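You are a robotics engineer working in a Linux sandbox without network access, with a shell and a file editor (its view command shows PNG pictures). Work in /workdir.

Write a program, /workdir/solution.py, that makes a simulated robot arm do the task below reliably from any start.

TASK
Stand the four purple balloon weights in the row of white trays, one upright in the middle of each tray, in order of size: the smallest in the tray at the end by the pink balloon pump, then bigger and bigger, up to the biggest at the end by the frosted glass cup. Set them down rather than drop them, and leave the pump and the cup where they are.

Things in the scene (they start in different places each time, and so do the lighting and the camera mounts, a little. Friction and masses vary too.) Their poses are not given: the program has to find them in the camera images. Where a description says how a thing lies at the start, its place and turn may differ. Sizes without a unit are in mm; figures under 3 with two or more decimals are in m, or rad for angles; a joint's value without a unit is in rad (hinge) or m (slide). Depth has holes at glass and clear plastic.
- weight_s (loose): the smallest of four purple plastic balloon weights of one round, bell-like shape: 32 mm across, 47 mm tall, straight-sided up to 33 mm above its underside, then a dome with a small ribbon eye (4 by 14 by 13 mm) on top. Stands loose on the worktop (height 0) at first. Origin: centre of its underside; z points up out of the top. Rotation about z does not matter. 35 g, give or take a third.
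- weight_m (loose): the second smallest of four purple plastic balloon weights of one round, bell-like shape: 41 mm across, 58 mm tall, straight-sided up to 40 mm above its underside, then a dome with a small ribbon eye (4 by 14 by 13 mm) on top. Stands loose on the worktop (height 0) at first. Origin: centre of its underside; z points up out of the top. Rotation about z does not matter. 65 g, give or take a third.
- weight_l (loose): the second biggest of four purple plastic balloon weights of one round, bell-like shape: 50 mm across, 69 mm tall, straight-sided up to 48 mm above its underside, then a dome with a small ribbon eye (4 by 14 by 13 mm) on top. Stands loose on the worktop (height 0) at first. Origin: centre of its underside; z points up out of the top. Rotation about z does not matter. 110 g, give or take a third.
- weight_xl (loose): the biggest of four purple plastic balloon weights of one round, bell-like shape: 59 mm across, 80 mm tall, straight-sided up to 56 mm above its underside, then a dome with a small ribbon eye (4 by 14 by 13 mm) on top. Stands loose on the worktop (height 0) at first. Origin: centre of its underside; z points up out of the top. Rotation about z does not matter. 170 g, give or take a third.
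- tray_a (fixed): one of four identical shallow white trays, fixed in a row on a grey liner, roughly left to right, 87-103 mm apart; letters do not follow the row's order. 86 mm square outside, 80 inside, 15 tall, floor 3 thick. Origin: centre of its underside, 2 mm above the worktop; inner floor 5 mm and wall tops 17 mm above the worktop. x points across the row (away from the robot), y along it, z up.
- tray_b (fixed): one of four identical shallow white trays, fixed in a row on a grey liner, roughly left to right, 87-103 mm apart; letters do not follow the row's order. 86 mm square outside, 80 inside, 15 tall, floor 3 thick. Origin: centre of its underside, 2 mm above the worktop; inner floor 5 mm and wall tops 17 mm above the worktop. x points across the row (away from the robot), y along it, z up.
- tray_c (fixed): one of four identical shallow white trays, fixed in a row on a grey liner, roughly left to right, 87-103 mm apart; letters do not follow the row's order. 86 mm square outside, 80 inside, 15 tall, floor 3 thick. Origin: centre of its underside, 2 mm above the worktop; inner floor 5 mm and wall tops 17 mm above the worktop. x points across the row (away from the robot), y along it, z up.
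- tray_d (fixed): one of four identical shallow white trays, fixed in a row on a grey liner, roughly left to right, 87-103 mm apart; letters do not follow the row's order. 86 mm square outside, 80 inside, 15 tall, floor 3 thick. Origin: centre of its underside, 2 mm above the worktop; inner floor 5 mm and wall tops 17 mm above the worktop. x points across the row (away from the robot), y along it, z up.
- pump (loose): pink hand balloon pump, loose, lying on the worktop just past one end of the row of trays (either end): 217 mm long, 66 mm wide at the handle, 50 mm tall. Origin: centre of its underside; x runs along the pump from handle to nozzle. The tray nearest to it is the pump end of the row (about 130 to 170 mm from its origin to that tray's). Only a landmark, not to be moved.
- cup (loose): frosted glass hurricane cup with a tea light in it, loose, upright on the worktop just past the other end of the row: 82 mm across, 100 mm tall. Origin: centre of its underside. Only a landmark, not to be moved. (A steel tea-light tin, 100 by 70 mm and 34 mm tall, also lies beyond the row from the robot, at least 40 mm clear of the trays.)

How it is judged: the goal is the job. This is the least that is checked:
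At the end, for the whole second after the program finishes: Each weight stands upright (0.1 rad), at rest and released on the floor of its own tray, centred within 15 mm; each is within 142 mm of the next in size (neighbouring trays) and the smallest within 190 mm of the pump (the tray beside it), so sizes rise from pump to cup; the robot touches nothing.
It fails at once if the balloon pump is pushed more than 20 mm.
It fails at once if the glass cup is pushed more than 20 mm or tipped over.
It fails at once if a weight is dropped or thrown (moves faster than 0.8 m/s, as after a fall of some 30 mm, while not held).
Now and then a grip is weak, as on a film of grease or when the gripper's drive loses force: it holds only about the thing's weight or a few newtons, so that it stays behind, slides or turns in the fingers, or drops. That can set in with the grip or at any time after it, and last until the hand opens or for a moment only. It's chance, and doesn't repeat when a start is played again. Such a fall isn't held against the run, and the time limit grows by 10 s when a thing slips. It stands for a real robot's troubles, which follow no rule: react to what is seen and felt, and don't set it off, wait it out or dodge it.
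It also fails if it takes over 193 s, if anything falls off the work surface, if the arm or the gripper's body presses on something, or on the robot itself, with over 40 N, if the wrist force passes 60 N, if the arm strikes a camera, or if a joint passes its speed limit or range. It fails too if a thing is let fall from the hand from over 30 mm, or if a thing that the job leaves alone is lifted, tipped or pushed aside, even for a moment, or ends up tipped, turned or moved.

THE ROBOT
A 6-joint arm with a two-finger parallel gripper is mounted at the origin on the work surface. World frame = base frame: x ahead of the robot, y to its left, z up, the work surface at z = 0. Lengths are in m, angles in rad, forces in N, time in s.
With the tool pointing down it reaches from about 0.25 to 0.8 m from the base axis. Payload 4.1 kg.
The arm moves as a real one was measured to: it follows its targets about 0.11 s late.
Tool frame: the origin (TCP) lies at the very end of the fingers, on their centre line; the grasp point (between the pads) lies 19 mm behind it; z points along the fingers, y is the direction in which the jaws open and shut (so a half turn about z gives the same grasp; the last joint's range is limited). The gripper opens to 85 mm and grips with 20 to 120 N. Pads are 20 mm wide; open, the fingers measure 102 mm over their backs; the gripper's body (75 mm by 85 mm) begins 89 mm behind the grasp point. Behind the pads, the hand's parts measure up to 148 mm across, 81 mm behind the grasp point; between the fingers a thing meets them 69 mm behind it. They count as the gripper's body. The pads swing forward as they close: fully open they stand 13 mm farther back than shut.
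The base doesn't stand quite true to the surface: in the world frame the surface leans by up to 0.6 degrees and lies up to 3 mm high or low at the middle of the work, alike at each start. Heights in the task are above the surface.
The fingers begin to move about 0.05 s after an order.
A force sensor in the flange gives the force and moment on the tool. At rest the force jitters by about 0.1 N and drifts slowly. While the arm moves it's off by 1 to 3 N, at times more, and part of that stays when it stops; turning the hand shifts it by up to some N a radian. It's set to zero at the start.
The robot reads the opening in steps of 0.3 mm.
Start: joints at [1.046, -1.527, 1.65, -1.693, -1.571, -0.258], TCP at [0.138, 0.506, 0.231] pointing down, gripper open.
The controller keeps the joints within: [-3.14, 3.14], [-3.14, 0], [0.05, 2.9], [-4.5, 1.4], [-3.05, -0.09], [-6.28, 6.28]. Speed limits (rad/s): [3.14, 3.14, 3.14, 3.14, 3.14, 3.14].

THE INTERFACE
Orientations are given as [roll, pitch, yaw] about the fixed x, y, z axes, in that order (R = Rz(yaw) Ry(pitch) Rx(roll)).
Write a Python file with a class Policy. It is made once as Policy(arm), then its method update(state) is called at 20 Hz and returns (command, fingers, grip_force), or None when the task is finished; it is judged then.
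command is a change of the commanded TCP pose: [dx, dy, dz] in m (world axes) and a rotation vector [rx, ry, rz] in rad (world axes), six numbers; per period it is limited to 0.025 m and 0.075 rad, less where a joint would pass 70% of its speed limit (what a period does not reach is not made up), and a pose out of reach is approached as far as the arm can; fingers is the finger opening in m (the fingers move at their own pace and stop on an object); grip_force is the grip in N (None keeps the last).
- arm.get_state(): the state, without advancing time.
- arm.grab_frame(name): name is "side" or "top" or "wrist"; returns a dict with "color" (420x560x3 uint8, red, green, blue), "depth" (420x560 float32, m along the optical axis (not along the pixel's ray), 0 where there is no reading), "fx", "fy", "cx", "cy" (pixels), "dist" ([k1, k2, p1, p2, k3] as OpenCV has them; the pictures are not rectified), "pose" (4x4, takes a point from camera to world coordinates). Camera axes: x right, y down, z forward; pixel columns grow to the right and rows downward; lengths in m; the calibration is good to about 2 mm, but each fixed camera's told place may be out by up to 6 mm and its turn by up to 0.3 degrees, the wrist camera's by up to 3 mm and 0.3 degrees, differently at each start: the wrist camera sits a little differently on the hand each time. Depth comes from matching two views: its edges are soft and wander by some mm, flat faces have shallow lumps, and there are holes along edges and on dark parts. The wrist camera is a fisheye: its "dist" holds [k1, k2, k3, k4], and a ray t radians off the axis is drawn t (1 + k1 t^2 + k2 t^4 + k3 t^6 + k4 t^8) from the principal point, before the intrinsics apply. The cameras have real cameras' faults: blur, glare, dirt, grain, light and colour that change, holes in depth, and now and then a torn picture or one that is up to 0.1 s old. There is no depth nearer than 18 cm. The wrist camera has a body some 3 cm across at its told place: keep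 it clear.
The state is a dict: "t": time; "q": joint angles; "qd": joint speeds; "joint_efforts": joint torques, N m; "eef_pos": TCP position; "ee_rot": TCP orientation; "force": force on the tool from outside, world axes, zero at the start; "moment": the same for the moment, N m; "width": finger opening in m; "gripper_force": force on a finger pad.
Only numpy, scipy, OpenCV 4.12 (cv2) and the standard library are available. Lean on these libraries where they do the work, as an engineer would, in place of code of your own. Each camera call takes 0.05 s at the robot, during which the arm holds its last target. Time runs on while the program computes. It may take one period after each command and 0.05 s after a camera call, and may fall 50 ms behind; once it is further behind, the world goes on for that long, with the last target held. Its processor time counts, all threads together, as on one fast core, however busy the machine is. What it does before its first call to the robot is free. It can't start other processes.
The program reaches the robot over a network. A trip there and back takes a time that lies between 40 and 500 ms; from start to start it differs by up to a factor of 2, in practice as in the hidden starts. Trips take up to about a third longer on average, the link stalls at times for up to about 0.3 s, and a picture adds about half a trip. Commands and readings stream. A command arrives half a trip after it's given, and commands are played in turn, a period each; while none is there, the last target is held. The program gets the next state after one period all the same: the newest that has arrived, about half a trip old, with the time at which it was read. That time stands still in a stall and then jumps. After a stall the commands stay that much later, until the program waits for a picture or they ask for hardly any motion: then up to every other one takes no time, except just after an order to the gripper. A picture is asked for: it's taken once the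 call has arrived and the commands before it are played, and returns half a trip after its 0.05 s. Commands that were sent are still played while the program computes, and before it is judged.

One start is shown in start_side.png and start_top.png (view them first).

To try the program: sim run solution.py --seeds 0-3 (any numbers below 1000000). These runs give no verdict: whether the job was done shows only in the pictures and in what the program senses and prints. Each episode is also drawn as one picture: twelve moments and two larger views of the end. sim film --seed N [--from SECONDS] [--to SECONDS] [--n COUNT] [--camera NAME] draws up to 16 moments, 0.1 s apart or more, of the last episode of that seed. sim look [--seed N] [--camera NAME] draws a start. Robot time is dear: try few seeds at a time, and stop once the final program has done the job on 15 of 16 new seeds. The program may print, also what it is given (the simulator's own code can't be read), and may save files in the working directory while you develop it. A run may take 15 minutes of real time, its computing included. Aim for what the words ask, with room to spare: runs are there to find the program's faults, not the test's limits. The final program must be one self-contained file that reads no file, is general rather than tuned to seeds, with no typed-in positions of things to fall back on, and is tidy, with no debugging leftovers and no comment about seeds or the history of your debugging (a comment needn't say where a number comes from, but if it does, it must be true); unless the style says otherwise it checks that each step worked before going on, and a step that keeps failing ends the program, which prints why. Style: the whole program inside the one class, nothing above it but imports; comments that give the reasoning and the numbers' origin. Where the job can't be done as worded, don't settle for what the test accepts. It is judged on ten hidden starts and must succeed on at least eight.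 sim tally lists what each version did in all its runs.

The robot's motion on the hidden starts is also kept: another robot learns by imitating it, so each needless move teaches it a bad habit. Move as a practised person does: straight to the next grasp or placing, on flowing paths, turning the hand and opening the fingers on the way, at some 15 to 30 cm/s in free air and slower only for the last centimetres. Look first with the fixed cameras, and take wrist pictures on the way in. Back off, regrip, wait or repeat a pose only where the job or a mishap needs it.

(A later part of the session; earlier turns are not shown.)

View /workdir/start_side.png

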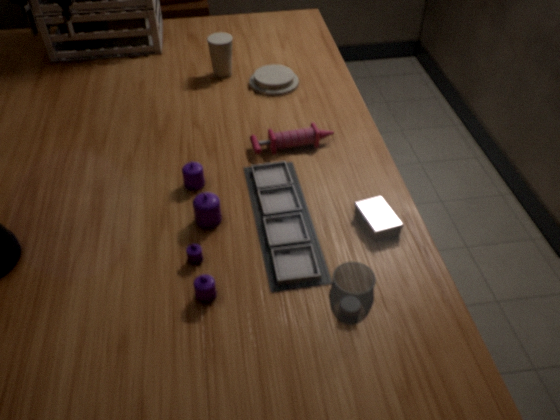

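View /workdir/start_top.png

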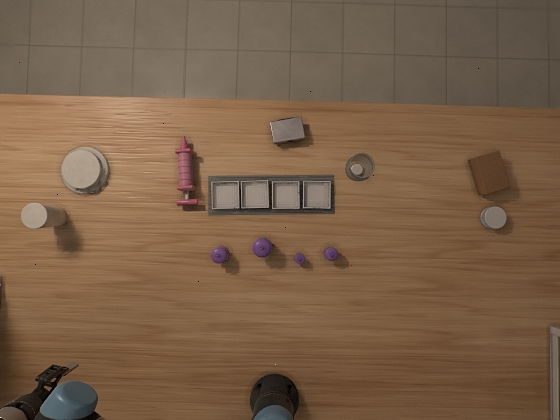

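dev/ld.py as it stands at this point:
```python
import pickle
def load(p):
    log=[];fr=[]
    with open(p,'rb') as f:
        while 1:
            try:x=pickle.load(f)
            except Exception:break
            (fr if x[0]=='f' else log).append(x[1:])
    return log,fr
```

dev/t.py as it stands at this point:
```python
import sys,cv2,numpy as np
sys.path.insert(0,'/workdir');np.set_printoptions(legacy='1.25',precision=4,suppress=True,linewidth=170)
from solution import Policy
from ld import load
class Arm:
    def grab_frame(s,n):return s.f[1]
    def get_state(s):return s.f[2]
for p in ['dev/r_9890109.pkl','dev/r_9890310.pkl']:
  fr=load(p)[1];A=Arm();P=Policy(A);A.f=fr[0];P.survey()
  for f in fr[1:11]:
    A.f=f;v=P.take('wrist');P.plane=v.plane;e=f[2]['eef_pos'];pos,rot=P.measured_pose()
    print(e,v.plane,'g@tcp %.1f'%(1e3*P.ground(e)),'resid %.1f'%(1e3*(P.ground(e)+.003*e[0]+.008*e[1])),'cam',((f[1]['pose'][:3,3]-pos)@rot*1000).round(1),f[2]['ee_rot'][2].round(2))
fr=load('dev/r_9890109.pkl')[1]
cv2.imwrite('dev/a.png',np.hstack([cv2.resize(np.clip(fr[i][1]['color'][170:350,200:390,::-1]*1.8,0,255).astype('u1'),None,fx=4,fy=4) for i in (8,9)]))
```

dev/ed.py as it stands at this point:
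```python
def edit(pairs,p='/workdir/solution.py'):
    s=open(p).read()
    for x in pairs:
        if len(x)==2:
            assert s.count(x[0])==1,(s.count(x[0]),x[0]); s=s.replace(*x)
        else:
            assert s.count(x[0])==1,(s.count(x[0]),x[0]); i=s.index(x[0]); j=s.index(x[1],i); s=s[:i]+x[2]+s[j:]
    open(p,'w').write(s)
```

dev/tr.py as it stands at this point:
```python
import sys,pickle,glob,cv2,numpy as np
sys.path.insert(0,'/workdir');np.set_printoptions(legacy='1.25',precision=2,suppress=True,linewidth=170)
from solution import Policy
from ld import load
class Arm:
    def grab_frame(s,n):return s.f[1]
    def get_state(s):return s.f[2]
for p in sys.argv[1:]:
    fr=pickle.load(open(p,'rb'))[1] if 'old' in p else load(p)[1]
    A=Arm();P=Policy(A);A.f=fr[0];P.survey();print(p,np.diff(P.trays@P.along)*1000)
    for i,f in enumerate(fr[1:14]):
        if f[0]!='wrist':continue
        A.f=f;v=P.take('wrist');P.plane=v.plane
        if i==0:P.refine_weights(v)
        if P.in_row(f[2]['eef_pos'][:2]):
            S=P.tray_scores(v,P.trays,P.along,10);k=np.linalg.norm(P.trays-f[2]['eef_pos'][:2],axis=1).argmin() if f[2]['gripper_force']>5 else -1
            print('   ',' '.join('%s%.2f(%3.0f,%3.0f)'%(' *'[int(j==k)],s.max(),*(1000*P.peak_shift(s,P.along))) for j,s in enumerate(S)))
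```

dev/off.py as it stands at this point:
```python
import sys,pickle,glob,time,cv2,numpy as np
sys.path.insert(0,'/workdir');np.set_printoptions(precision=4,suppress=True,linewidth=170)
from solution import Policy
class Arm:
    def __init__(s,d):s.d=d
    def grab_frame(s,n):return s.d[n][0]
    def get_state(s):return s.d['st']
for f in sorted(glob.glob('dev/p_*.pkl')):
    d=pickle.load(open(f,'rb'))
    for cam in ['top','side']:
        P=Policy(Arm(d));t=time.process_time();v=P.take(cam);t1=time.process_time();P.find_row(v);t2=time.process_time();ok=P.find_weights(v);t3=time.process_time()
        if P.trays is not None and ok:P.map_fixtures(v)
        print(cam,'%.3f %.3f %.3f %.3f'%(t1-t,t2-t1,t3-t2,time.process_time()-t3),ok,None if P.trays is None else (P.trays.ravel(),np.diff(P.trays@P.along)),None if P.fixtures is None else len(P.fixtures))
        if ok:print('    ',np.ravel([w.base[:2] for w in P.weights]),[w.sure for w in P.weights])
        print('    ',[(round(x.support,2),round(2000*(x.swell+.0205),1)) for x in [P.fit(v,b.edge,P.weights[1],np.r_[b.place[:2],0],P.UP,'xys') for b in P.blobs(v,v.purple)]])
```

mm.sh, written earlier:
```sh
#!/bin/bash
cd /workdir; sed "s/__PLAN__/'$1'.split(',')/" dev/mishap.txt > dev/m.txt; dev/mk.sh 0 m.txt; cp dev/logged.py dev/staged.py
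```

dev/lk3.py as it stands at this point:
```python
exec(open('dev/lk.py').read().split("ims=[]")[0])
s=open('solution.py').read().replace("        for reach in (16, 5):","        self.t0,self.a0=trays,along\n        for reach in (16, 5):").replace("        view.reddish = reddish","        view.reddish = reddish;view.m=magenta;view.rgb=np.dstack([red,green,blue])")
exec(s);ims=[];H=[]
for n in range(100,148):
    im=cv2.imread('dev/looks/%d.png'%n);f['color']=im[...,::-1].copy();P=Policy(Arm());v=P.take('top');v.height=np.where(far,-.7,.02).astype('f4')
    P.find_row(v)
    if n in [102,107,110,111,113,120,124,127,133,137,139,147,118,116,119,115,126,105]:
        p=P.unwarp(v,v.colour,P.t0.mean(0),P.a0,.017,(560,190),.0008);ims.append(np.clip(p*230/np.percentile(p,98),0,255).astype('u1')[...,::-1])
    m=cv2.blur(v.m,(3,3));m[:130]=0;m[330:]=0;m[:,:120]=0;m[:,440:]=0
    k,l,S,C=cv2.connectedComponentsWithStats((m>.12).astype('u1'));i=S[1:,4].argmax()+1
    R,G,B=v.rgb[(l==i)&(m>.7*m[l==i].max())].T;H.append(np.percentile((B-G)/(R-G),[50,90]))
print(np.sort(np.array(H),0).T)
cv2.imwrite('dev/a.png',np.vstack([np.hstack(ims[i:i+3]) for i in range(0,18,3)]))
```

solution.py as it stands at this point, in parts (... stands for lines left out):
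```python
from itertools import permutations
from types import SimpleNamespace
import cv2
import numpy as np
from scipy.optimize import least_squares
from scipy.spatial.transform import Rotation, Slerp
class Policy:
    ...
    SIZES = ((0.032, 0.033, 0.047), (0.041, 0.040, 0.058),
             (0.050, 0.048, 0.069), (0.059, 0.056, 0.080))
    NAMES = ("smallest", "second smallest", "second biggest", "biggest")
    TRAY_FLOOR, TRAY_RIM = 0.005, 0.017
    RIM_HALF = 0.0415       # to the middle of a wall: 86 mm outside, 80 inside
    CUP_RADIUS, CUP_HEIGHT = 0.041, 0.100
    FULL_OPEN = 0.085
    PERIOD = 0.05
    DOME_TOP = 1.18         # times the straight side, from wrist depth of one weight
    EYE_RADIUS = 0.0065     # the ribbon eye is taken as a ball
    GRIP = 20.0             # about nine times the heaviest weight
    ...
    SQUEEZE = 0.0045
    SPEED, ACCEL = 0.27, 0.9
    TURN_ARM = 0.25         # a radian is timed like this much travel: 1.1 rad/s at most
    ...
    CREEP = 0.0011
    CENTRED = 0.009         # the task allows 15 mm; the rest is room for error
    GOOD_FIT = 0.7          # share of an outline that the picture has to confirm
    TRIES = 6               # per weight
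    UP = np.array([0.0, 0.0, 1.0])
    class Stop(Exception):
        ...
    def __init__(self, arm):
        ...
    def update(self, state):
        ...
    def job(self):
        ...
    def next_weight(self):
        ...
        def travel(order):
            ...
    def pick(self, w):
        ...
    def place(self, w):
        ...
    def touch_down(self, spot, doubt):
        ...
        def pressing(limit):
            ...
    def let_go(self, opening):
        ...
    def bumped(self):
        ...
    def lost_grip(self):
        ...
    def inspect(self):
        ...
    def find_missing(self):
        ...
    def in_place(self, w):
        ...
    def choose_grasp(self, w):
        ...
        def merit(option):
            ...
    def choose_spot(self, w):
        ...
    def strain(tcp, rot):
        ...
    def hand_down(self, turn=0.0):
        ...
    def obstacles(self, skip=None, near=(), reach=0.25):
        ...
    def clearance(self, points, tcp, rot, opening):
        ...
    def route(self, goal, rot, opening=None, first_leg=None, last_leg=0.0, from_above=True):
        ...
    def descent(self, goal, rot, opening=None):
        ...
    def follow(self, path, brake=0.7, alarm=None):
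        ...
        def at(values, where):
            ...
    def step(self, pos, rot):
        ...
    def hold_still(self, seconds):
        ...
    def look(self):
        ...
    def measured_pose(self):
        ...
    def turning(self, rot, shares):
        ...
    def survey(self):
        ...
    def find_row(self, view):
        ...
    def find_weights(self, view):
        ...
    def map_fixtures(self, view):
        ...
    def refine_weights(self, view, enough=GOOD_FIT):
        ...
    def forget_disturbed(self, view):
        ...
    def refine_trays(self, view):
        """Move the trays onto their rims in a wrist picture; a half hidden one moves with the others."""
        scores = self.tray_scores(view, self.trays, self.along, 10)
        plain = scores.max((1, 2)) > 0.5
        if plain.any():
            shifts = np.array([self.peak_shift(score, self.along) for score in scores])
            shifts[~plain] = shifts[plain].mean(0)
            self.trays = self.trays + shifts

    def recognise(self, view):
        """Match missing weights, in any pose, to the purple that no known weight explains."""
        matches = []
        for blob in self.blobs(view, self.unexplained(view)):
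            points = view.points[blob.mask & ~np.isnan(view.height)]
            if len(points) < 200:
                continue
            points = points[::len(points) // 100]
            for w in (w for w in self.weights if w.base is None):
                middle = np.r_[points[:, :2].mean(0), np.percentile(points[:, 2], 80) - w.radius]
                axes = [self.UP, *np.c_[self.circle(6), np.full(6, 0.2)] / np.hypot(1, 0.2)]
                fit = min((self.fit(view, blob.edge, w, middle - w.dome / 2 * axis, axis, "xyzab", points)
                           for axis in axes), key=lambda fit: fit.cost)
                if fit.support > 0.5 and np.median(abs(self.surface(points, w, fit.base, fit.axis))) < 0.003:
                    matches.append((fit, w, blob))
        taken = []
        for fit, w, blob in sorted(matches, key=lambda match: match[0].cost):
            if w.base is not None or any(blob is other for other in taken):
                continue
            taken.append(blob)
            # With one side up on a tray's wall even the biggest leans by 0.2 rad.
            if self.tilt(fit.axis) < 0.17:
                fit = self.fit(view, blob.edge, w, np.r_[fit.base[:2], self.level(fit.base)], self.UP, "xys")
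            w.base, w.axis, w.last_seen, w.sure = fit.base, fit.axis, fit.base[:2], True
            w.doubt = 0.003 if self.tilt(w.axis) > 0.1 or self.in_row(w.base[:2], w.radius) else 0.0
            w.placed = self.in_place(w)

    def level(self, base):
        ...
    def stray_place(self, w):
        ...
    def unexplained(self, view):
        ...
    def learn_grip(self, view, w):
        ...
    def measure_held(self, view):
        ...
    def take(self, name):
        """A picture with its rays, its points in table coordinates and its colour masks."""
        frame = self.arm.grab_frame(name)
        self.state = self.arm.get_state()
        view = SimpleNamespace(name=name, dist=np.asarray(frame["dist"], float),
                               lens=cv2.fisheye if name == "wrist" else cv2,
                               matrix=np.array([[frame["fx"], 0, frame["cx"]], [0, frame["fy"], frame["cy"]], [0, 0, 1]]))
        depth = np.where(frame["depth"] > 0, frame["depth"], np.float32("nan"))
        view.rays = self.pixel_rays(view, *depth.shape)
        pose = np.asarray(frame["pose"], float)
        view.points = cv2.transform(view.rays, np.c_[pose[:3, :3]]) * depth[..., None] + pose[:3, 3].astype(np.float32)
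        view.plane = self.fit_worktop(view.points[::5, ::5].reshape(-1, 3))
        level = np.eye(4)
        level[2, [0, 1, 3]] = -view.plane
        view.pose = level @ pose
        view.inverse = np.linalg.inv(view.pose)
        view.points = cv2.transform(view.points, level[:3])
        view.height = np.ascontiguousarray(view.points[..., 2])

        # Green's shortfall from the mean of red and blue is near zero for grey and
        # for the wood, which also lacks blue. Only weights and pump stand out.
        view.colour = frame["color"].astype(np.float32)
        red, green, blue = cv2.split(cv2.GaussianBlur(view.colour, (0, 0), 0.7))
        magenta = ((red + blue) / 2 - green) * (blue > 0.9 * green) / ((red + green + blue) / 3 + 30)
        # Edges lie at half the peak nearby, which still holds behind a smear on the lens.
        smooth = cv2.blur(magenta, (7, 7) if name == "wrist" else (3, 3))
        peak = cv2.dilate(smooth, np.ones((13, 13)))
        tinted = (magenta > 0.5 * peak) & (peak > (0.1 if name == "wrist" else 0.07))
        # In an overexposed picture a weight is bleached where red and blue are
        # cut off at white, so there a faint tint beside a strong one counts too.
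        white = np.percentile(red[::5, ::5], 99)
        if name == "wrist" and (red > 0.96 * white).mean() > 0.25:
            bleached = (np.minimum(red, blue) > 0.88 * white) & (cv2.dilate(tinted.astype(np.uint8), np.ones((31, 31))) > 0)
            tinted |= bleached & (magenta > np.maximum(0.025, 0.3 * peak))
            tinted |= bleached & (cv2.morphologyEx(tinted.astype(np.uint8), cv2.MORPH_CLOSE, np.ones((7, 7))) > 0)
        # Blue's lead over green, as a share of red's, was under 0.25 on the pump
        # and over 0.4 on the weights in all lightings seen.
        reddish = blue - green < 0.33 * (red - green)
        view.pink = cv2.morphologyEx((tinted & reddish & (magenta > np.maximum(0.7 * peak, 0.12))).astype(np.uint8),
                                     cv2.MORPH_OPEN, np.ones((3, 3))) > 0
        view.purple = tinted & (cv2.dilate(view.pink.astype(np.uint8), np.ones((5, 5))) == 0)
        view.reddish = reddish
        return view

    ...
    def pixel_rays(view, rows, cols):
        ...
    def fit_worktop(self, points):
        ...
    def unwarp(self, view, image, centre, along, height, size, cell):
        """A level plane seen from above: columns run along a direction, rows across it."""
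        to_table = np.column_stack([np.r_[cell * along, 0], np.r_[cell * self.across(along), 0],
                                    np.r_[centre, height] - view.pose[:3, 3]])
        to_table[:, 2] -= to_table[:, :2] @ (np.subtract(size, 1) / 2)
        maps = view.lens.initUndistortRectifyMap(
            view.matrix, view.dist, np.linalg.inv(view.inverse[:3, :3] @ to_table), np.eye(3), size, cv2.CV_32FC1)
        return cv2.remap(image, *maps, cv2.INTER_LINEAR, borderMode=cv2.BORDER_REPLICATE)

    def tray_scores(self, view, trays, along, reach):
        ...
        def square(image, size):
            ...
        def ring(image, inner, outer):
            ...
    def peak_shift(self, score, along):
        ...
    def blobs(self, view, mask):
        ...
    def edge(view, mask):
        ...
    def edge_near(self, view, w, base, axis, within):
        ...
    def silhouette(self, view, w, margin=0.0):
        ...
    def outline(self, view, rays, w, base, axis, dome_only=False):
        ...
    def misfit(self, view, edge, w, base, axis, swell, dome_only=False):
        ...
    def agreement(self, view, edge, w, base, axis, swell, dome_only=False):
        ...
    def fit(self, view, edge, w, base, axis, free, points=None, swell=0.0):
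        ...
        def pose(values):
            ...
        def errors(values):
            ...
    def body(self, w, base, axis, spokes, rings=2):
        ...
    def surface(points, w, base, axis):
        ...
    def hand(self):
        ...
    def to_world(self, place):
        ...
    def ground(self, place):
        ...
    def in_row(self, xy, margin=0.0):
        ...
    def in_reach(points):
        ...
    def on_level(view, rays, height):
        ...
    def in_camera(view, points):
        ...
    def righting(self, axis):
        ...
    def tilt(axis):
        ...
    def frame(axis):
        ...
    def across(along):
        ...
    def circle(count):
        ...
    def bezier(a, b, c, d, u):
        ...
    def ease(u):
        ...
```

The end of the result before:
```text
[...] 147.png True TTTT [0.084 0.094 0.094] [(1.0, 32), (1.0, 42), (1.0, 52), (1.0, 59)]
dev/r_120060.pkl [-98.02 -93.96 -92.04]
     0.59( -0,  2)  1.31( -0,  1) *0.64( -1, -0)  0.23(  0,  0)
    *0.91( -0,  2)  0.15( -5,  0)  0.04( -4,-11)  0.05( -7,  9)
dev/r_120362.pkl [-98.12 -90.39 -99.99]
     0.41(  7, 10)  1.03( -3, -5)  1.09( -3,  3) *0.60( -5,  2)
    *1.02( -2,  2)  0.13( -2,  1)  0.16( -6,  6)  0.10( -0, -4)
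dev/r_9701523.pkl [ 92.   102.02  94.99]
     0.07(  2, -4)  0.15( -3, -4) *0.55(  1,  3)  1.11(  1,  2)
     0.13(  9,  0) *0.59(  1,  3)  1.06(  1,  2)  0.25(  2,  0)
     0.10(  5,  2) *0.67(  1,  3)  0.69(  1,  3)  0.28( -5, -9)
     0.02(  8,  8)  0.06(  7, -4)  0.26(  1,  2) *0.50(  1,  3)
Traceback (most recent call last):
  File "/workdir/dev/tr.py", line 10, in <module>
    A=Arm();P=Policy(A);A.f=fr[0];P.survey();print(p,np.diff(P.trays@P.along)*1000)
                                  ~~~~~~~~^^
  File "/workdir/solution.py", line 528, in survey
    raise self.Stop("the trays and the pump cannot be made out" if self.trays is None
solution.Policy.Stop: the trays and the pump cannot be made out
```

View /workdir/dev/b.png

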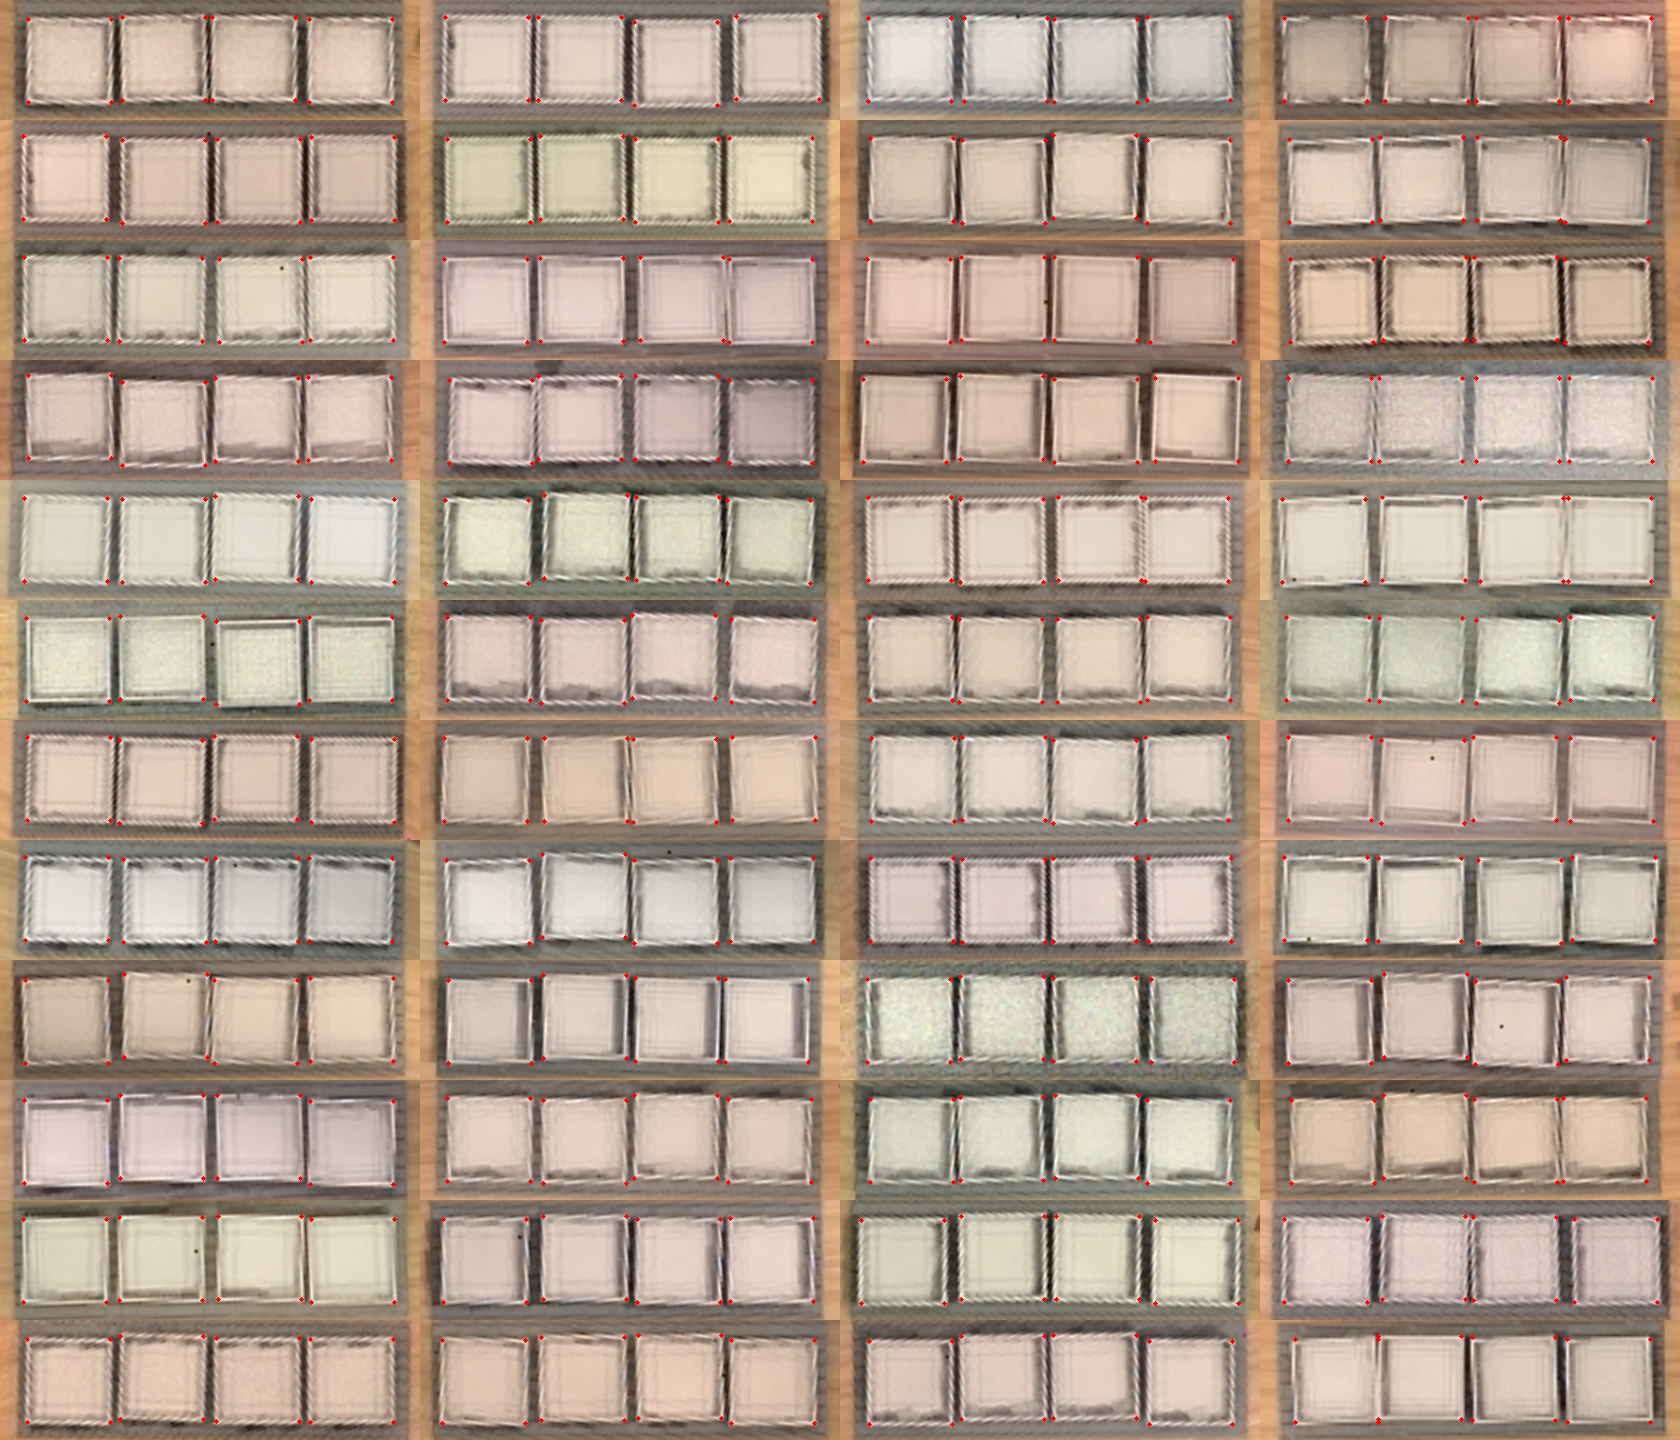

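```bash
cd /workdir; cat > dev/t.py <<'E'
import sys,cv2,glob,pickle,numpy as np
sys.path.insert(0,'/workdir');np.set_printoptions(legacy='1.25',precision=2,suppress=True,linewidth=170)
s=open('solution.py').read().replace("        view.reddish = reddish","        view.reddish = reddish;view.m=magenta;view.rgb=np.dstack([red,green,blue])");exec(s)
from ld import load
class Arm:
    def grab_frame(s,n):return s.f
    def get_state(s):return {}
A=Arm()
F=[(n,pickle.load(open(p,'rb'))[n][0]) for n in('top','side') for p in sorted(glob.glob('dev/p_*'))]+[('top',load(p)[1][0][1]) for p in glob.glob('dev/r_12*')]
for n,A.f in F:
    P=Policy(A);v=P.take(n);m=cv2.blur(v.m,(3,3));m[~P.in_reach(P.on_level(v,v.rays,0))]=0
    R,G,B=np.median(v.rgb[200:330,150:420].reshape(-1,3),0);print(n,'wood %.2f'%((B-G)/(R-G)),end=': ')
    k,l,S,C=cv2.connectedComponentsWithStats((m>.1).astype('u1'))
    for i in 1+np.argsort(-S[1:,4])[:6]:
            c=(l==i)&(m>.7*m[l==i].max());R,G,B=np.median(v.rgb[c],0);print('%d %.2f'%(S[i,4],(B-G)/(R-G)),end=' | ')
    print()
fr=load('dev/r_120362.pkl')[1];P=Policy(A);A.f=fr[0][1];P.survey();ims=[]
for i in (0,5,len(fr)-1):
    A.f=fr[i][1];v=P.take(fr[i][0])
    if i:
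        P.refine_trays(v)
    p=P.unwarp(v,v.colour,P.trays.mean(0),P.along,.017,(1260,360),.001/3);p=np.clip(p*230/np.percentile(p,98),0,255).astype('u1')[...,::-1].copy()
    for t in P.trays:
        c=(t-P.trays.mean(0))@np.array([P.along,P.across(P.along)]).T*3000+[629.5,179.5]
        for dx,dy in [(-1,-1),(1,1),(-1,1),(1,-1)]:cv2.circle(p,(round(c[0]+124.5*dx),round(c[1]+124.5*dy)),3,(0,0,255),-1)
    ims.append(p);print(np.diff(P.trays@P.along)*1000)
cv2.imwrite('dev/a.png',np.vstack(ims))
E
python3 dev/t.py
```

View /workdir/dev/a.png

```text
top wood -0.82: 735 0.21 | 353 1.68 | 255 1.61 | 176 1.62 | 149 0.19 | 71 1.08 | 
top wood -1.24: 646 0.21 | 339 1.69 | 226 1.62 | 164 1.66 | 123 0.21 | 93 1.52 | 
top wood -1.01: 675 0.17 | 332 1.43 | 239 1.27 | 183 1.10 | 136 0.14 | 100 1.33 | 
top wood -1.15: 603 0.10 | 317 1.25 | 215 1.27 | 152 1.22 | 104 0.09 | 94 1.11 | 
top wood -1.03: 704 0.33 | 394 2.06 | 270 1.95 | 165 2.08 | 146 0.28 | 106 1.98 | 
top wood -0.85: 622 0.10 | 335 1.18 | 235 1.12 | 165 0.92 | 116 0.08 | 111 0.83 | 
side wood -0.62: 2429 0.15 | 1082 0.80 | 559 0.70 | 419 0.74 | 396 0.19 | 280 0.76 | 
side wood -0.98: 973 0.14 | 774 1.03 | 728 0.72 | 617 1.21 | 246 1.09 | 147 0.20 | 
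side wood -0.82: 994 0.50 | 629 0.05 | 603 0.50 | 334 0.46 | 302 0.78 | 119 0.09 | 
side wood -0.64: 2337 0.22 | 1109 0.76 | 633 0.91 | 490 0.65 | 411 0.26 | 207 0.76 | 
side wood -0.57: 1713 0.16 | 1417 1.21 | 546 0.73 | 456 0.80 | 294 0.20 | 274 0.69 | 
side wood -0.61: 1520 0.06 | 1357 0.57 | 482 0.50 | 325 0.50 | 268 0.07 | 
top wood -1.01: 579 0.12 | 321 1.17 | 245 1.21 | 165 1.10 | 116 0.11 | 95 1.11 | 
top wood -0.73: 689 0.15 | 386 1.11 | 258 1.13 | 189 1.08 | 131 0.17 | 105 1.00 | 
[-98.12 -90.39 -99.99]
[-102.79  -83.39  -99.99]
[-98.79 -88.39 -99.99]
```

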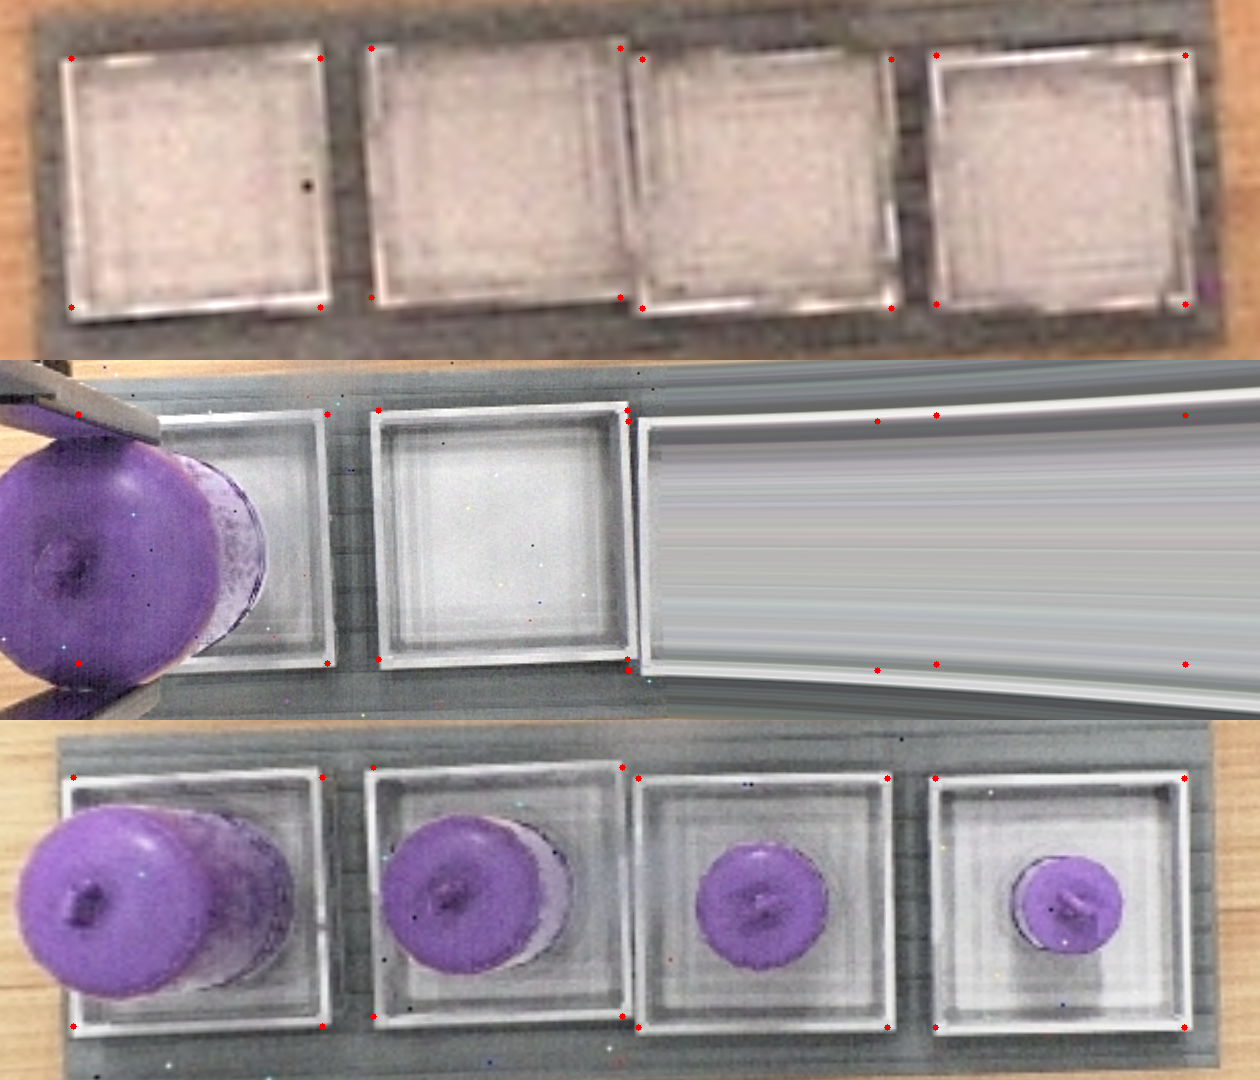

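```bash
cd /workdir/dev; python3 - <<'E'
from ed import edit
edit([
("        # Blue's lead over green","        view.pink =",'''        # Blue's lead over green, as a share of red's, is some 0.1 to 0.3 on the pump and
        # 0.4 to 2 on the weights, both rising in cooler light. A fixed camera sees the
        # whole pump, which then makes up the reddest sixth of the tinted pixels and more.
        hue = (blue - green) / np.maximum(red - green, 1)
        strong = tinted & (magenta > np.maximum(0.7 * peak, 0.12))
        hues = hue[strong][self.in_reach(view.points[strong])]
        split = 0.3 if name == "wrist" or not len(hues) else np.clip(np.percentile(hues, 17) + 0.22, 0.28, 0.6)
        view.reddish = hue < split
'''),
("        view.pink =","        view.purple =","        view.pink = cv2.morphologyEx((strong & view.reddish).astype(np.uint8), cv2.MORPH_OPEN, np.ones((3, 3))) > 0\n"),
("        view.reddish = reddish\n",""),
("        return cv2.remap(image, *maps, cv2.INTER_LINEAR, borderMode=cv2.BORDER_REPLICATE)","        return cv2.remap(image, *maps, cv2.INTER_LINEAR, borderValue=np.nan if image is view.height else 0)"),
("plain = scores.max((1, 2)) > 0.5","plain = scores.max((1, 2)) > 0.55"),
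('''a half hidden one moves with the others."""\n''','''a half hidden one moves with the others."""\n'''),
("        plain = scores","        # A tray in full view scores 1 or more, the one under the hand about 0.6.\n        plain = scores"),
])
E
cd ..; OMP_NUM_THREADS=1 python3 dev/lk.py | grep -vc "True TTTT \[";  OMP_NUM_THREADS=1 python3 dev/tr.py dev/r_*.pkl dev/old_seed1.pkl; OMP_NUM_THREADS=1 python3 dev/off.py | sed 's/np.float64//g; s/np.True_/T/g'| cut -c1-190
```

```text
0
dev/r_120060.pkl [-98.02 -93.96 -92.04]
     0.22(  0,  0)  1.30( -0,  1) *0.64( -1, -0)  0.23(  0,  0)
    *0.91( -0,  2)  0.15( -5,  0)  -0.01(-12,  8)  0.00( -8,-12)
dev/r_120362.pkl [-98.12 -90.39 -99.99]
     0.00(-11, -9)  0.25( -3, -5)  1.09( -3,  3) *0.60( -5,  2)
    *1.02( -2,  2)  0.13( -2,  1)  0.01( -6,  6)  0.00(-11, -9)
dev/r_9701523.pkl [ 92.   102.02  94.99]
     -0.00(  3, -4)  0.15( -3, -4) *0.55(  1,  3)  1.11(  1,  2)
     0.13(  9,  0) *0.59(  1,  3)  1.05(  1,  2)  0.06( -6, -8)
     0.13(  7,  8) *0.67(  1,  3)  0.68(  1,  2)  0.00(-10,  3)
     0.00(-13, -6)  -0.00( 10,  4)  0.26(  1,  2) *0.50(  1,  3)
dev/r_9890109.pkl [97.99 95.05 90.99]
     0.01( -3,  4)  0.12(  2,  1) *0.59(  0,  3)  1.23(  0,  2)
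     0.16( -1,  2) *0.75(  0,  3)  1.10(  0,  3)  0.19(  0,  1)
    *0.79(  0,  3)  1.15(  0,  2)  0.18( -2, -1)  0.00(-10,-10)
     0.00(-10,-10)  0.01( -1, 10)  0.23(  0,  7) *0.67( -1,  3)
     0.87( -1,  2)  1.25( -1,  3)  1.07(  0,  2)  1.17( -1,  1)
     0.90( -1,  2)  1.26( -1,  2)  1.02(  0,  2)  1.19(  0,  1)
     1.10( -1,  3)  1.31( -1,  2)  1.10(  0,  2)  0.39(  0,  1)
     1.13( -1,  2)  1.30( -1,  2)  1.09(  0,  2)  0.38(  0,  1)
dev/r_9890310.pkl [-96.99 -91.01 -95.  ]
     1.30( -2,  0) *0.78( -1,  1)  0.14( -1, -0)  0.01( -3, 10)
     0.00( -7,-12)  0.34( -2,  0)  1.19( -1,  1) *0.73( -3,  1)
    *0.92( -2,  1)  0.09(-10, -2)  0.00(-12,  7)  0.00( -7,-12)
     0.35( -2, -1)  1.31( -1,  1) *0.68( -1,  1)  0.19(  3,  3)
     1.56( -3,  0)  1.31( -2, -1)  1.13( -2, -1)  0.81( -3,  0)
     1.53( -3,  0)  1.31( -2, -1)  1.16( -2, -1)  0.79( -3,  0)
     1.52( -2,  0)  1.34( -2,  0)  0.84( -2,  0)  0.62( -3,  1)
     0.00( -7,-12)  0.50( -2,  0)  1.27( -2, -1)  1.23( -3,  0)
dev/r_9890316.pkl [95.05 94.01 94.96]
    *0.99(  1, -1)  1.18(  1, -3)  0.23( -1, -2)  0.00(-13, -6)
     0.21(  9, -5) *0.80(  2, -2)  1.13(  1, -1)  0.22( -0, -1)
     0.00(-13, -6)  0.01(  2,  9)  0.23( -2, -7) *0.70(  1,  1)
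     0.00( -6, 13)  0.19(  7, -2) *0.62(  2, -1)  0.93(  1, -0)
     1.21(  0, -2)  1.19(  0, -2)  1.12(  1, -1)  1.08(  1, -1)
dev/r_9890352.pkl [94.01 92.99 93.  ]
     0.00(-11, -9)  0.01( -1,  6)  0.23(  0,  3) *0.71( -0,  4)
     0.01( -5, 11)  0.14(  0,  3) *0.67(  0,  3)  1.28( -0,  4)
    *0.92(  1,  3)  1.23(  0,  3)  0.19( -1,  2)  0.00(-11, -9)
     0.19( -8,  4) *0.74(  0,  3)  1.27(  0,  3)  0.31( -1,  3)
     1.04(  1,  2)  1.35(  0,  2)  1.29( -1,  2)  1.39( -2,  3)
dev/old_seed1.pkl [-97.02 -89.99 -96.99]
     0.00(-10,-10)  0.34(  0, -5)  1.27( -0,  2) *0.75(  1,  1)
     1.33(  1,  2) *0.82( -0,  1)  0.12( -3, -0)  0.01( -7,  8)
    *1.00(  1,  2)  0.08(-10,  1)  -0.01( -9, 10)  0.00(-10,-10)
     0.37(  1,  1)  1.32( -0,  1) *0.65( -0,  8)  0.20(  7,  2)
     1.52( -0,  1)  1.35( -1, -0)  1.20( -1,  1)  1.02(  0,  0)
top 0.048 0.103 0.216 0.008 True (array([ 0.5538, -0.2232,  0.5867, -0.1373,  0.6205, -0.041 ,  0.6555,  0.0473]), array([0.092, 0.102, 0.095])) 412
     [ 0.5328  0.0212  0.5053  0.1343  0.5788  0.1816  0.4555 -0.0874] [T, T, T, T]
     [((1.0), (50.7)), ((0.92), (33.6)), ((1.0), (43.2)), ((1.0), (61.9))]
side 0.038 0.096 0.259 0.012 True (array([ 0.5484, -0.2235,  0.5806, -0.1372,  0.6131, -0.0405,  0.6494,  0.0486]), array([0.0921, 0.102 , 0.0962])) 436
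     [ 0.5289  0.0232  0.4985  0.1347  0.5719  0.1821  0.449  -0.0857] [False, False, False, False]
     [((1.0), (51.4)), ((1.0), (40.9)), ((1.0), (29.0)), ((1.0), (65.0))]
top 0.028 0.057 0.124 0.005 True (array([ 0.5855,  0.099 ,  0.5895,  0.002 ,  0.5885, -0.088 ,  0.5875, -0.185 ]), array([-0.097, -0.09 , -0.097])) 462
     [ 0.4391  0.1016  0.4192 -0.2382  0.4386 -0.1135  0.4497  0.248 ] [T, T, T, T]
     [((1.0), (58.5)), ((1.0), (50.5)), ((0.92), (32.5)), ((1.0), (40.3))]
side 0.024 0.058 0.146 0.007 True (array([ 0.5923,  0.0861,  0.5949, -0.0138,  0.5932, -0.1009,  0.5927, -0.1989]), array([-0.1   , -0.0871, -0.098 ])) 452
     [ 0.4441  0.0906  0.4241 -0.2489  0.4438 -0.1258  0.4555  0.2352] [False, False, False, False]
     [((1.0), (62.5)), ((0.92), (28.6)), ((1.0), (50.2)), ((1.0), (39.5))]
top 0.027 0.062 0.238 0.009 True (array([ 0.5627,  0.109 ,  0.5917,  0.0163,  0.6123, -0.0723,  0.636 , -0.1644]), array([-0.097, -0.091, -0.095])) 360
     [ 0.5075 -0.1806  0.3913  0.2464  0.4524  0.0589  0.4319 -0.0651] [T, T, T, T]
     [((0.96), (33.0)), ((1.0), (52.6)), ((1.0), (61.8)), ((1.0), (42.7))]
side 0.042 0.080 0.341 0.012 True (array([ 0.5639,  0.1124,  0.5941,  0.0191,  0.6147, -0.0696,  0.6374, -0.1619]), array([-0.098, -0.091, -0.095])) 367
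     [ 0.5088 -0.1756  0.3945  0.2522  0.4548  0.0655  0.4339 -0.0563] [False, False, False, False]
     [((0.75), (38.5)), ((0.92), (48.3)), ((0.67), (58.4)), ((0.67), (29.4))]
top 0.046 0.086 0.209 0.007 True (array([ 0.6031, -0.2175,  0.6325, -0.127 ,  0.6652, -0.0389,  0.7021,  0.0487]), array([0.095, 0.094, 0.095])) 464
     [ 0.5462  0.2955  0.4284 -0.0622  0.4958  0.0409  0.4828 -0.1358] [T, T, T, T]
     [((0.96), (29.5)), ((1.0), (51.6)), ((1.0), (60.6)), ((1.0), (42.6))]
side 0.037 0.086 0.311 0.015 True (array([ 0.6022, -0.2159,  0.6308, -0.1246,  0.6635, -0.0363,  0.6998,  0.0526]), array([0.0955, 0.0942, 0.096 ])) 503
     [ 0.5432  0.2996  0.4268 -0.0584  0.4942  0.0445  0.4817 -0.1317] [False, False, False, False]
     [((0.96), (27.9)), ((0.96), (52.7)), ((0.42), (14.6)), ((1.0), (42.7)), ((0.96), (64.4))]
top 0.041 0.097 0.192 0.009 True (array([ 0.6111, -0.0483,  0.6162,  0.0496,  0.6172,  0.1447,  0.6219,  0.2356]), array([0.098 , 0.0951, 0.091 ])) 447
     [ 0.4377  0.0533  0.5149  0.0201  0.4404  0.2012  0.3905 -0.2863] [T, T, T, T]
     [((1.0), (43.4)), ((1.0), (50.4)), ((0.96), (32.9)), ((1.0), (62.1))]
side 0.038 0.104 0.247 0.013 True (array([ 0.6088, -0.0532,  0.6139,  0.0447,  0.6149,  0.1398,  0.6186,  0.2287]), array([0.098 , 0.0951, 0.089 ])) 485
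     [ 0.4372  0.048   0.5133  0.0175  0.4389  0.1945  0.3914 -0.2887] [False, False, False, False]
     [((1.0), (50.0)), ((1.0), (28.8)), ((1.0), (39.8)), ((1.0), (63.9))]
top 0.041 0.107 0.245 0.005 True (array([ 0.6282, -0.1374,  0.6365, -0.0437,  0.6526,  0.048 ,  0.6628,  0.1405]), array([0.094, 0.093, 0.093])) 378
     [ 0.4313 -0.1806  0.4462 -0.068   0.4353  0.0755  0.448   0.1877] [T, T, T, T]
     [((1.0), (60.6)), ((1.0), (53.2)), ((1.0), (43.5)), ((0.96), (34.1))]
side 0.042 0.116 0.112 0.000 False (array([ 0.6287, -0.1415,  0.636 , -0.0476,  0.6511,  0.0442,  0.6614,  0.1376]), array([0.094, 0.093, 0.094])) None
     [((0.46), (76.6)), ((0.71), (40.4)), ((0.67), (29.7))]
```

```bash
cd /workdir/dev; python3 - <<'E'
from ed import edit
edit([
("        # A tray in full view","    def recognise",'''        # A tray in full view scores about 1 or more, the one under the hand mostly less.
        plain = scores.max((1, 2)) > 0.85
        shifts = np.array([self.peak_shift(score, self.along) for score in scores])
        if plain.any():
            shifts[~plain] = shifts[plain].mean(0)
        else:
            # With only parts to go by, small shifts are the more believable.
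            shifts = self.peak_shift(scores.sum(0) - 0.003 * (np.mgrid[-10:11, -10:11] ** 2).sum(0), self.along)
        self.trays = self.trays + shifts

'''),
])
E
./mm.sh topple,wall,topple,wall; cd ..; sim run dev/staged.py --seeds 7-9
```

```text
seed 7: ran (92.82 s, 5.0 s of it while the program computed)
  peaks (forces smoothed over 0.04 s; joint_speed as a share of its limit): {'wrist_N': 19.44, 'joint_speed': 0.36}
  printed:
    /workdir/dev/r_965105.pkl
      5.78 grip 2 True w 48.6 (array([ 0.8,  0.9, 22.4]), -0.49, 0.79)
      5.78 == MISHAP topple rank 2
     10.52 recognise [(2, array([0.4348, 0.113 , 0.0245]), array([ 0.1865,  0.9824, -0.0082]), False)]
     11.78 recognise [(2, array([0.4348, 0.1129, 0.0249]), array([ 0.1852,  0.9825, -0.0197]), False)]
     14.86 grip 2 True w 48.3 (array([-16. ,   0.8,   3.5]), -0.57, 0.83)
     17.77   held 0.64 [(0.64, 0.79)] cam lag 0.1
     20.38   touch True err 0.09 mm took 2.60 F 4.6
     23.31 grip 2 True w 48.3 (array([-0.1,  0.8, 21.7]), -0.48, 0.75)
     26.01   held -0.28 [(-0.28, 0.79)] cam lag 0.2
     27.22   touch True err 0.11 mm took 1.21 F 4.8
     29.93 grip 0 True w 30.1 (array([ 0. ,  0.8, 16. ]), -0.56, 0.88)
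     29.93 == MISHAP wall rank 0
     33.90 recognise [(0, array([0.6229, 0.1051, 0.0079]), array([0.3647, 0.1045, 0.9252]), False)]
     35.23 recognise [(0, array([0.623 , 0.1046, 0.0079]), array([0.37  , 0.1166, 0.9217]), False)]
     39.19 grip 0 True w 30.6 (array([-9. ,  2.1, 13.2]), 3.45, 0.58)
     41.92   held 1.42 [(1.42, 0.54)] cam lag 0.1
     46.34   touch False err -4.09 mm took 4.42 F -0.5
     47.06   held 1.34 [(1.34, 0.58)] cam lag 0.0
     47.81   touch True err -5.77 mm took 0.75 F 3.4
     50.38 grip 3 True w 57.6 (array([ 1.2,  0.9, 31. ]), -0.5, 0.83)
     50.38 == MISHAP topple rank 3
     55.11 recognise [(3, array([0.5563, 0.0447, 0.0284]), array([0.0476, 0.9987, 0.0201]), False)]
     56.21 recognise [(3, array([0.5561, 0.0444, 0.0287]), array([0.0427, 0.9991, 0.0057]), False)]
     59.48 grip 3 True w 57.1 (array([-19.5,   0.9,   7.8]), -0.35, 0.83)
     62.47   held 1.26 [(1.26, 0.79)] cam lag 0.2
     65.18   touch True err -0.35 mm took 2.72 F 4.0
     68.04 grip 3 True w 57.6 (array([-0.8,  0.9, 30. ]), -0.44, 0.79)
     70.39   held -0.37 [(-0.37, 0.88)] cam lag 0.3
     71.53   touch True err 0.09 mm took 1.14 F 3.9
     74.78 grip 1 True w 39.3 (array([ 1.5,  0.7, 16.2]), -0.4, 0.83)
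     74.78 == MISHAP wall rank 1
     78.83 recognise [(1, array([0.7014, 0.0194, 0.0122]), array([-0.4279, -0.0493,  0.9025]), False)]
     79.76 recognise [(1, array([0.7013, 0.0192, 0.0122]), array([-0.4266, -0.0447,  0.9033]), False)]
     83.13 grip 1 True w 39.3 (array([-0.4,  0.6, 15.2]), -0.5, 0.67)
     85.97   held 0.79 [(0.79, 0.75)] cam lag 0.1
     89.22   touch True err -1.48 mm took 3.25 F 4.2
     91.36 inspect True [[-2.0, 7.9], [-0.1, 1.7], [1.1, 0.3], [0.2, -1.8]]
    Done: all four weights were seen standing in their trays.
seed 8: ran (84.77 s, 2.39 s of it while the program computed)
  peaks (forces smoothed over 0.04 s; joint_speed as a share of its limit): {'wrist_N': 44.39, 'joint_speed': 0.7}
  printed:
    /workdir/dev/r_965373.pkl
      5.57 grip 2 True w 48.6 (array([ 0.6,  0.6, 22.6]), -0.19, 0.83)
      5.57 == MISHAP topple rank 2
     10.89 recognise [(2, array([0.5106, 0.2896, 0.0242]), array([0.9577, 0.2879, 0.0035]), False)]
     11.83 recognise [(2, array([0.5105, 0.2896, 0.0241]), array([ 0.9584,  0.2854, -0.0043]), False)]
     14.87 grip 2 True w 48.3 (array([-19.9,   0.7,  -4.9]), -0.34, 0.88)
     17.88   held 0.36 [(0.36, 0.88)] cam lag 5.2
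     19.46   touch True err -0.62 mm took 1.58 F -0.2
     23.10 grip 2 True w 48.8 (array([ 1.5,  0.7, 17.4]), -0.26, 0.83)
     25.52   held -0.3 [(-0.3, 0.88)] cam lag 5.0
     26.85   touch True err -0.53 mm took 1.33 F 31.9
     30.10 grip 1 True w 39.6 (array([ 0.4,  0.3, 13.8]), 0.03, 0.79)
     30.10 == MISHAP wall rank 1
     34.14 recognise [(1, array([ 0.5637, -0.0829,  0.0127]), array([-0.4255,  0.1568,  0.8913]), False)]
     35.15 recognise [(1, array([ 0.5641, -0.0831,  0.0126]), array([-0.435 ,  0.1615,  0.8858]), False)]
     38.67 grip 1 True w 39.6 (array([-3.7,  0.8, 13.4]), 0.04, 0.71)
     41.57   held 0.09 [(0.09, 0.88)] cam lag 4.8
     43.17   touch True err -1.46 mm took 1.61 F 2.8
     45.72 grip 0 True w 30.3 (array([ 1.7,  0.3, 12.8]), -0.39, 0.71)
     45.72 == MISHAP topple rank 0
     50.58 recognise [(0, array([ 0.419 , -0.0492,  0.0158]), array([ 0.4799,  0.877 , -0.0217]), False)]
     51.48 recognise [(0, array([ 0.4195, -0.0495,  0.0157]), array([ 0.4904,  0.8711, -0.0254]), False)]
     54.21 grip 0 True w 30.1 (array([-14.7,   0.7,   2.7]), 0.67, 0.62)
     57.18   held 0.81 [(0.81, 0.58)] cam lag 4.8
     59.15   touch True err -3.96 mm took 1.97 F 9.4
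     62.15 grip 0 True w 30.3 (array([ 0.3,  0.3, 11.9]), -0.25, 0.79)
     64.23   held 0.48 [(0.48, 0.75)] cam lag 5.0
     65.21   touch True err -0.39 mm took 0.97 F 25.9
     67.94 grip 3 True w 57.3 (array([ 2.8,  0.6, 27.2]), -0.3, 0.79)
     67.94 == MISHAP wall rank 3
     72.55 recognise [(3, array([0.6166, 0.1003, 0.0135]), array([-0.2632,  0.1051,  0.959 ]), False)]
     73.46 recognise [(3, array([0.6167, 0.1005, 0.0135]), array([-0.2684,  0.0979,  0.9583]), False)]
     76.92 grip 3 True w 57.3 (array([ 0.5,  0.1, 21.5]), 0.45, 0.62)
     79.90   held 8.86 [(8.86, 0.58)] cam lag 5.1
     80.90   touch True err 2.01 mm took 1.00 F 5.9
     83.21 inspect True [[-3.5, -4.9], [-2.6, -2.1], [-3.7, -2.6], [-2.8, -2.9]]
    Done: all four weights were seen standing in their trays.
seed 9: stopped at 50.81 s: the arm or the gripper's body pressed on something with over 40 N (50.81 s, 1.0 s of it while the program computed)
  peaks (forces smoothed over 0.04 s; joint_speed as a share of its limit): {'wrist_N': 17.11, 'joint_speed': 0.7}
  printed:
    /workdir/dev/r_965201.pkl
      5.78 grip 3 True w 57.3 (array([-0. ,  2.7, 30.9]), -0.16, 0.92)
      5.78 == MISHAP topple rank 3
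     10.97 recognise [(3, array([0.4482, 0.1473, 0.0274]), array([-0.7909,  0.6108,  0.0386]), False)]
     11.97 recognise [(3, array([0.4483, 0.1472, 0.028 ]), array([-0.7902,  0.6126,  0.0195]), False)]
     15.19 grip 3 True w 57.1 (array([-17.3,   2.9,   9.5]), 0.34, 0.83)
     18.19   held 0.8 [(0.8, 0.83)] cam lag 0.2
     21.68   touch True err -1.39 mm took 3.49 F 3.1
     24.63 grip 3 True w 57.1 (array([-0.5,  2.8, 30.3]), -0.17, 0.92)
     27.22   held -0.48 [(-0.48, 0.83)] cam lag 0.3
     28.43   touch True err -0.05 mm took 1.21 F 3.9
     31.16 grip 2 True w 48.6 (array([-0.8,  2.7, 22.7]), -0.21, 0.88)
     31.16 == MISHAP wall rank 2
     34.54 recognise [(2, array([0.64 , 0.129, 0.011]), array([0.2766, 0.0277, 0.9606]), False)]
     35.62 recognise [(2, array([0.6401, 0.1291, 0.011 ]), array([0.269 , 0.0302, 0.9627]), False)]
     39.12 grip 2 True w 48.3 (array([-1.5,  2.3, 20.9]), -0.49, 0.83)
     42.02   held -0.43 [(-0.43, 0.75)] cam lag 0.1
     45.22   touch True err -0.65 mm took 3.19 F 3.5
     48.76 grip 0 True w 30.1 (array([-7. ,  2.5, 16.9]), -0.13, 0.75)
     48.76 == MISHAP topple rank 0
seed 7 drawn, picture: /workdir/pics/film_21_7.png
seed 8 drawn, picture: /workdir/pics/film_21_8.png
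seed 9 drawn, picture: /workdir/pics/film_21_9.png
3 run
```

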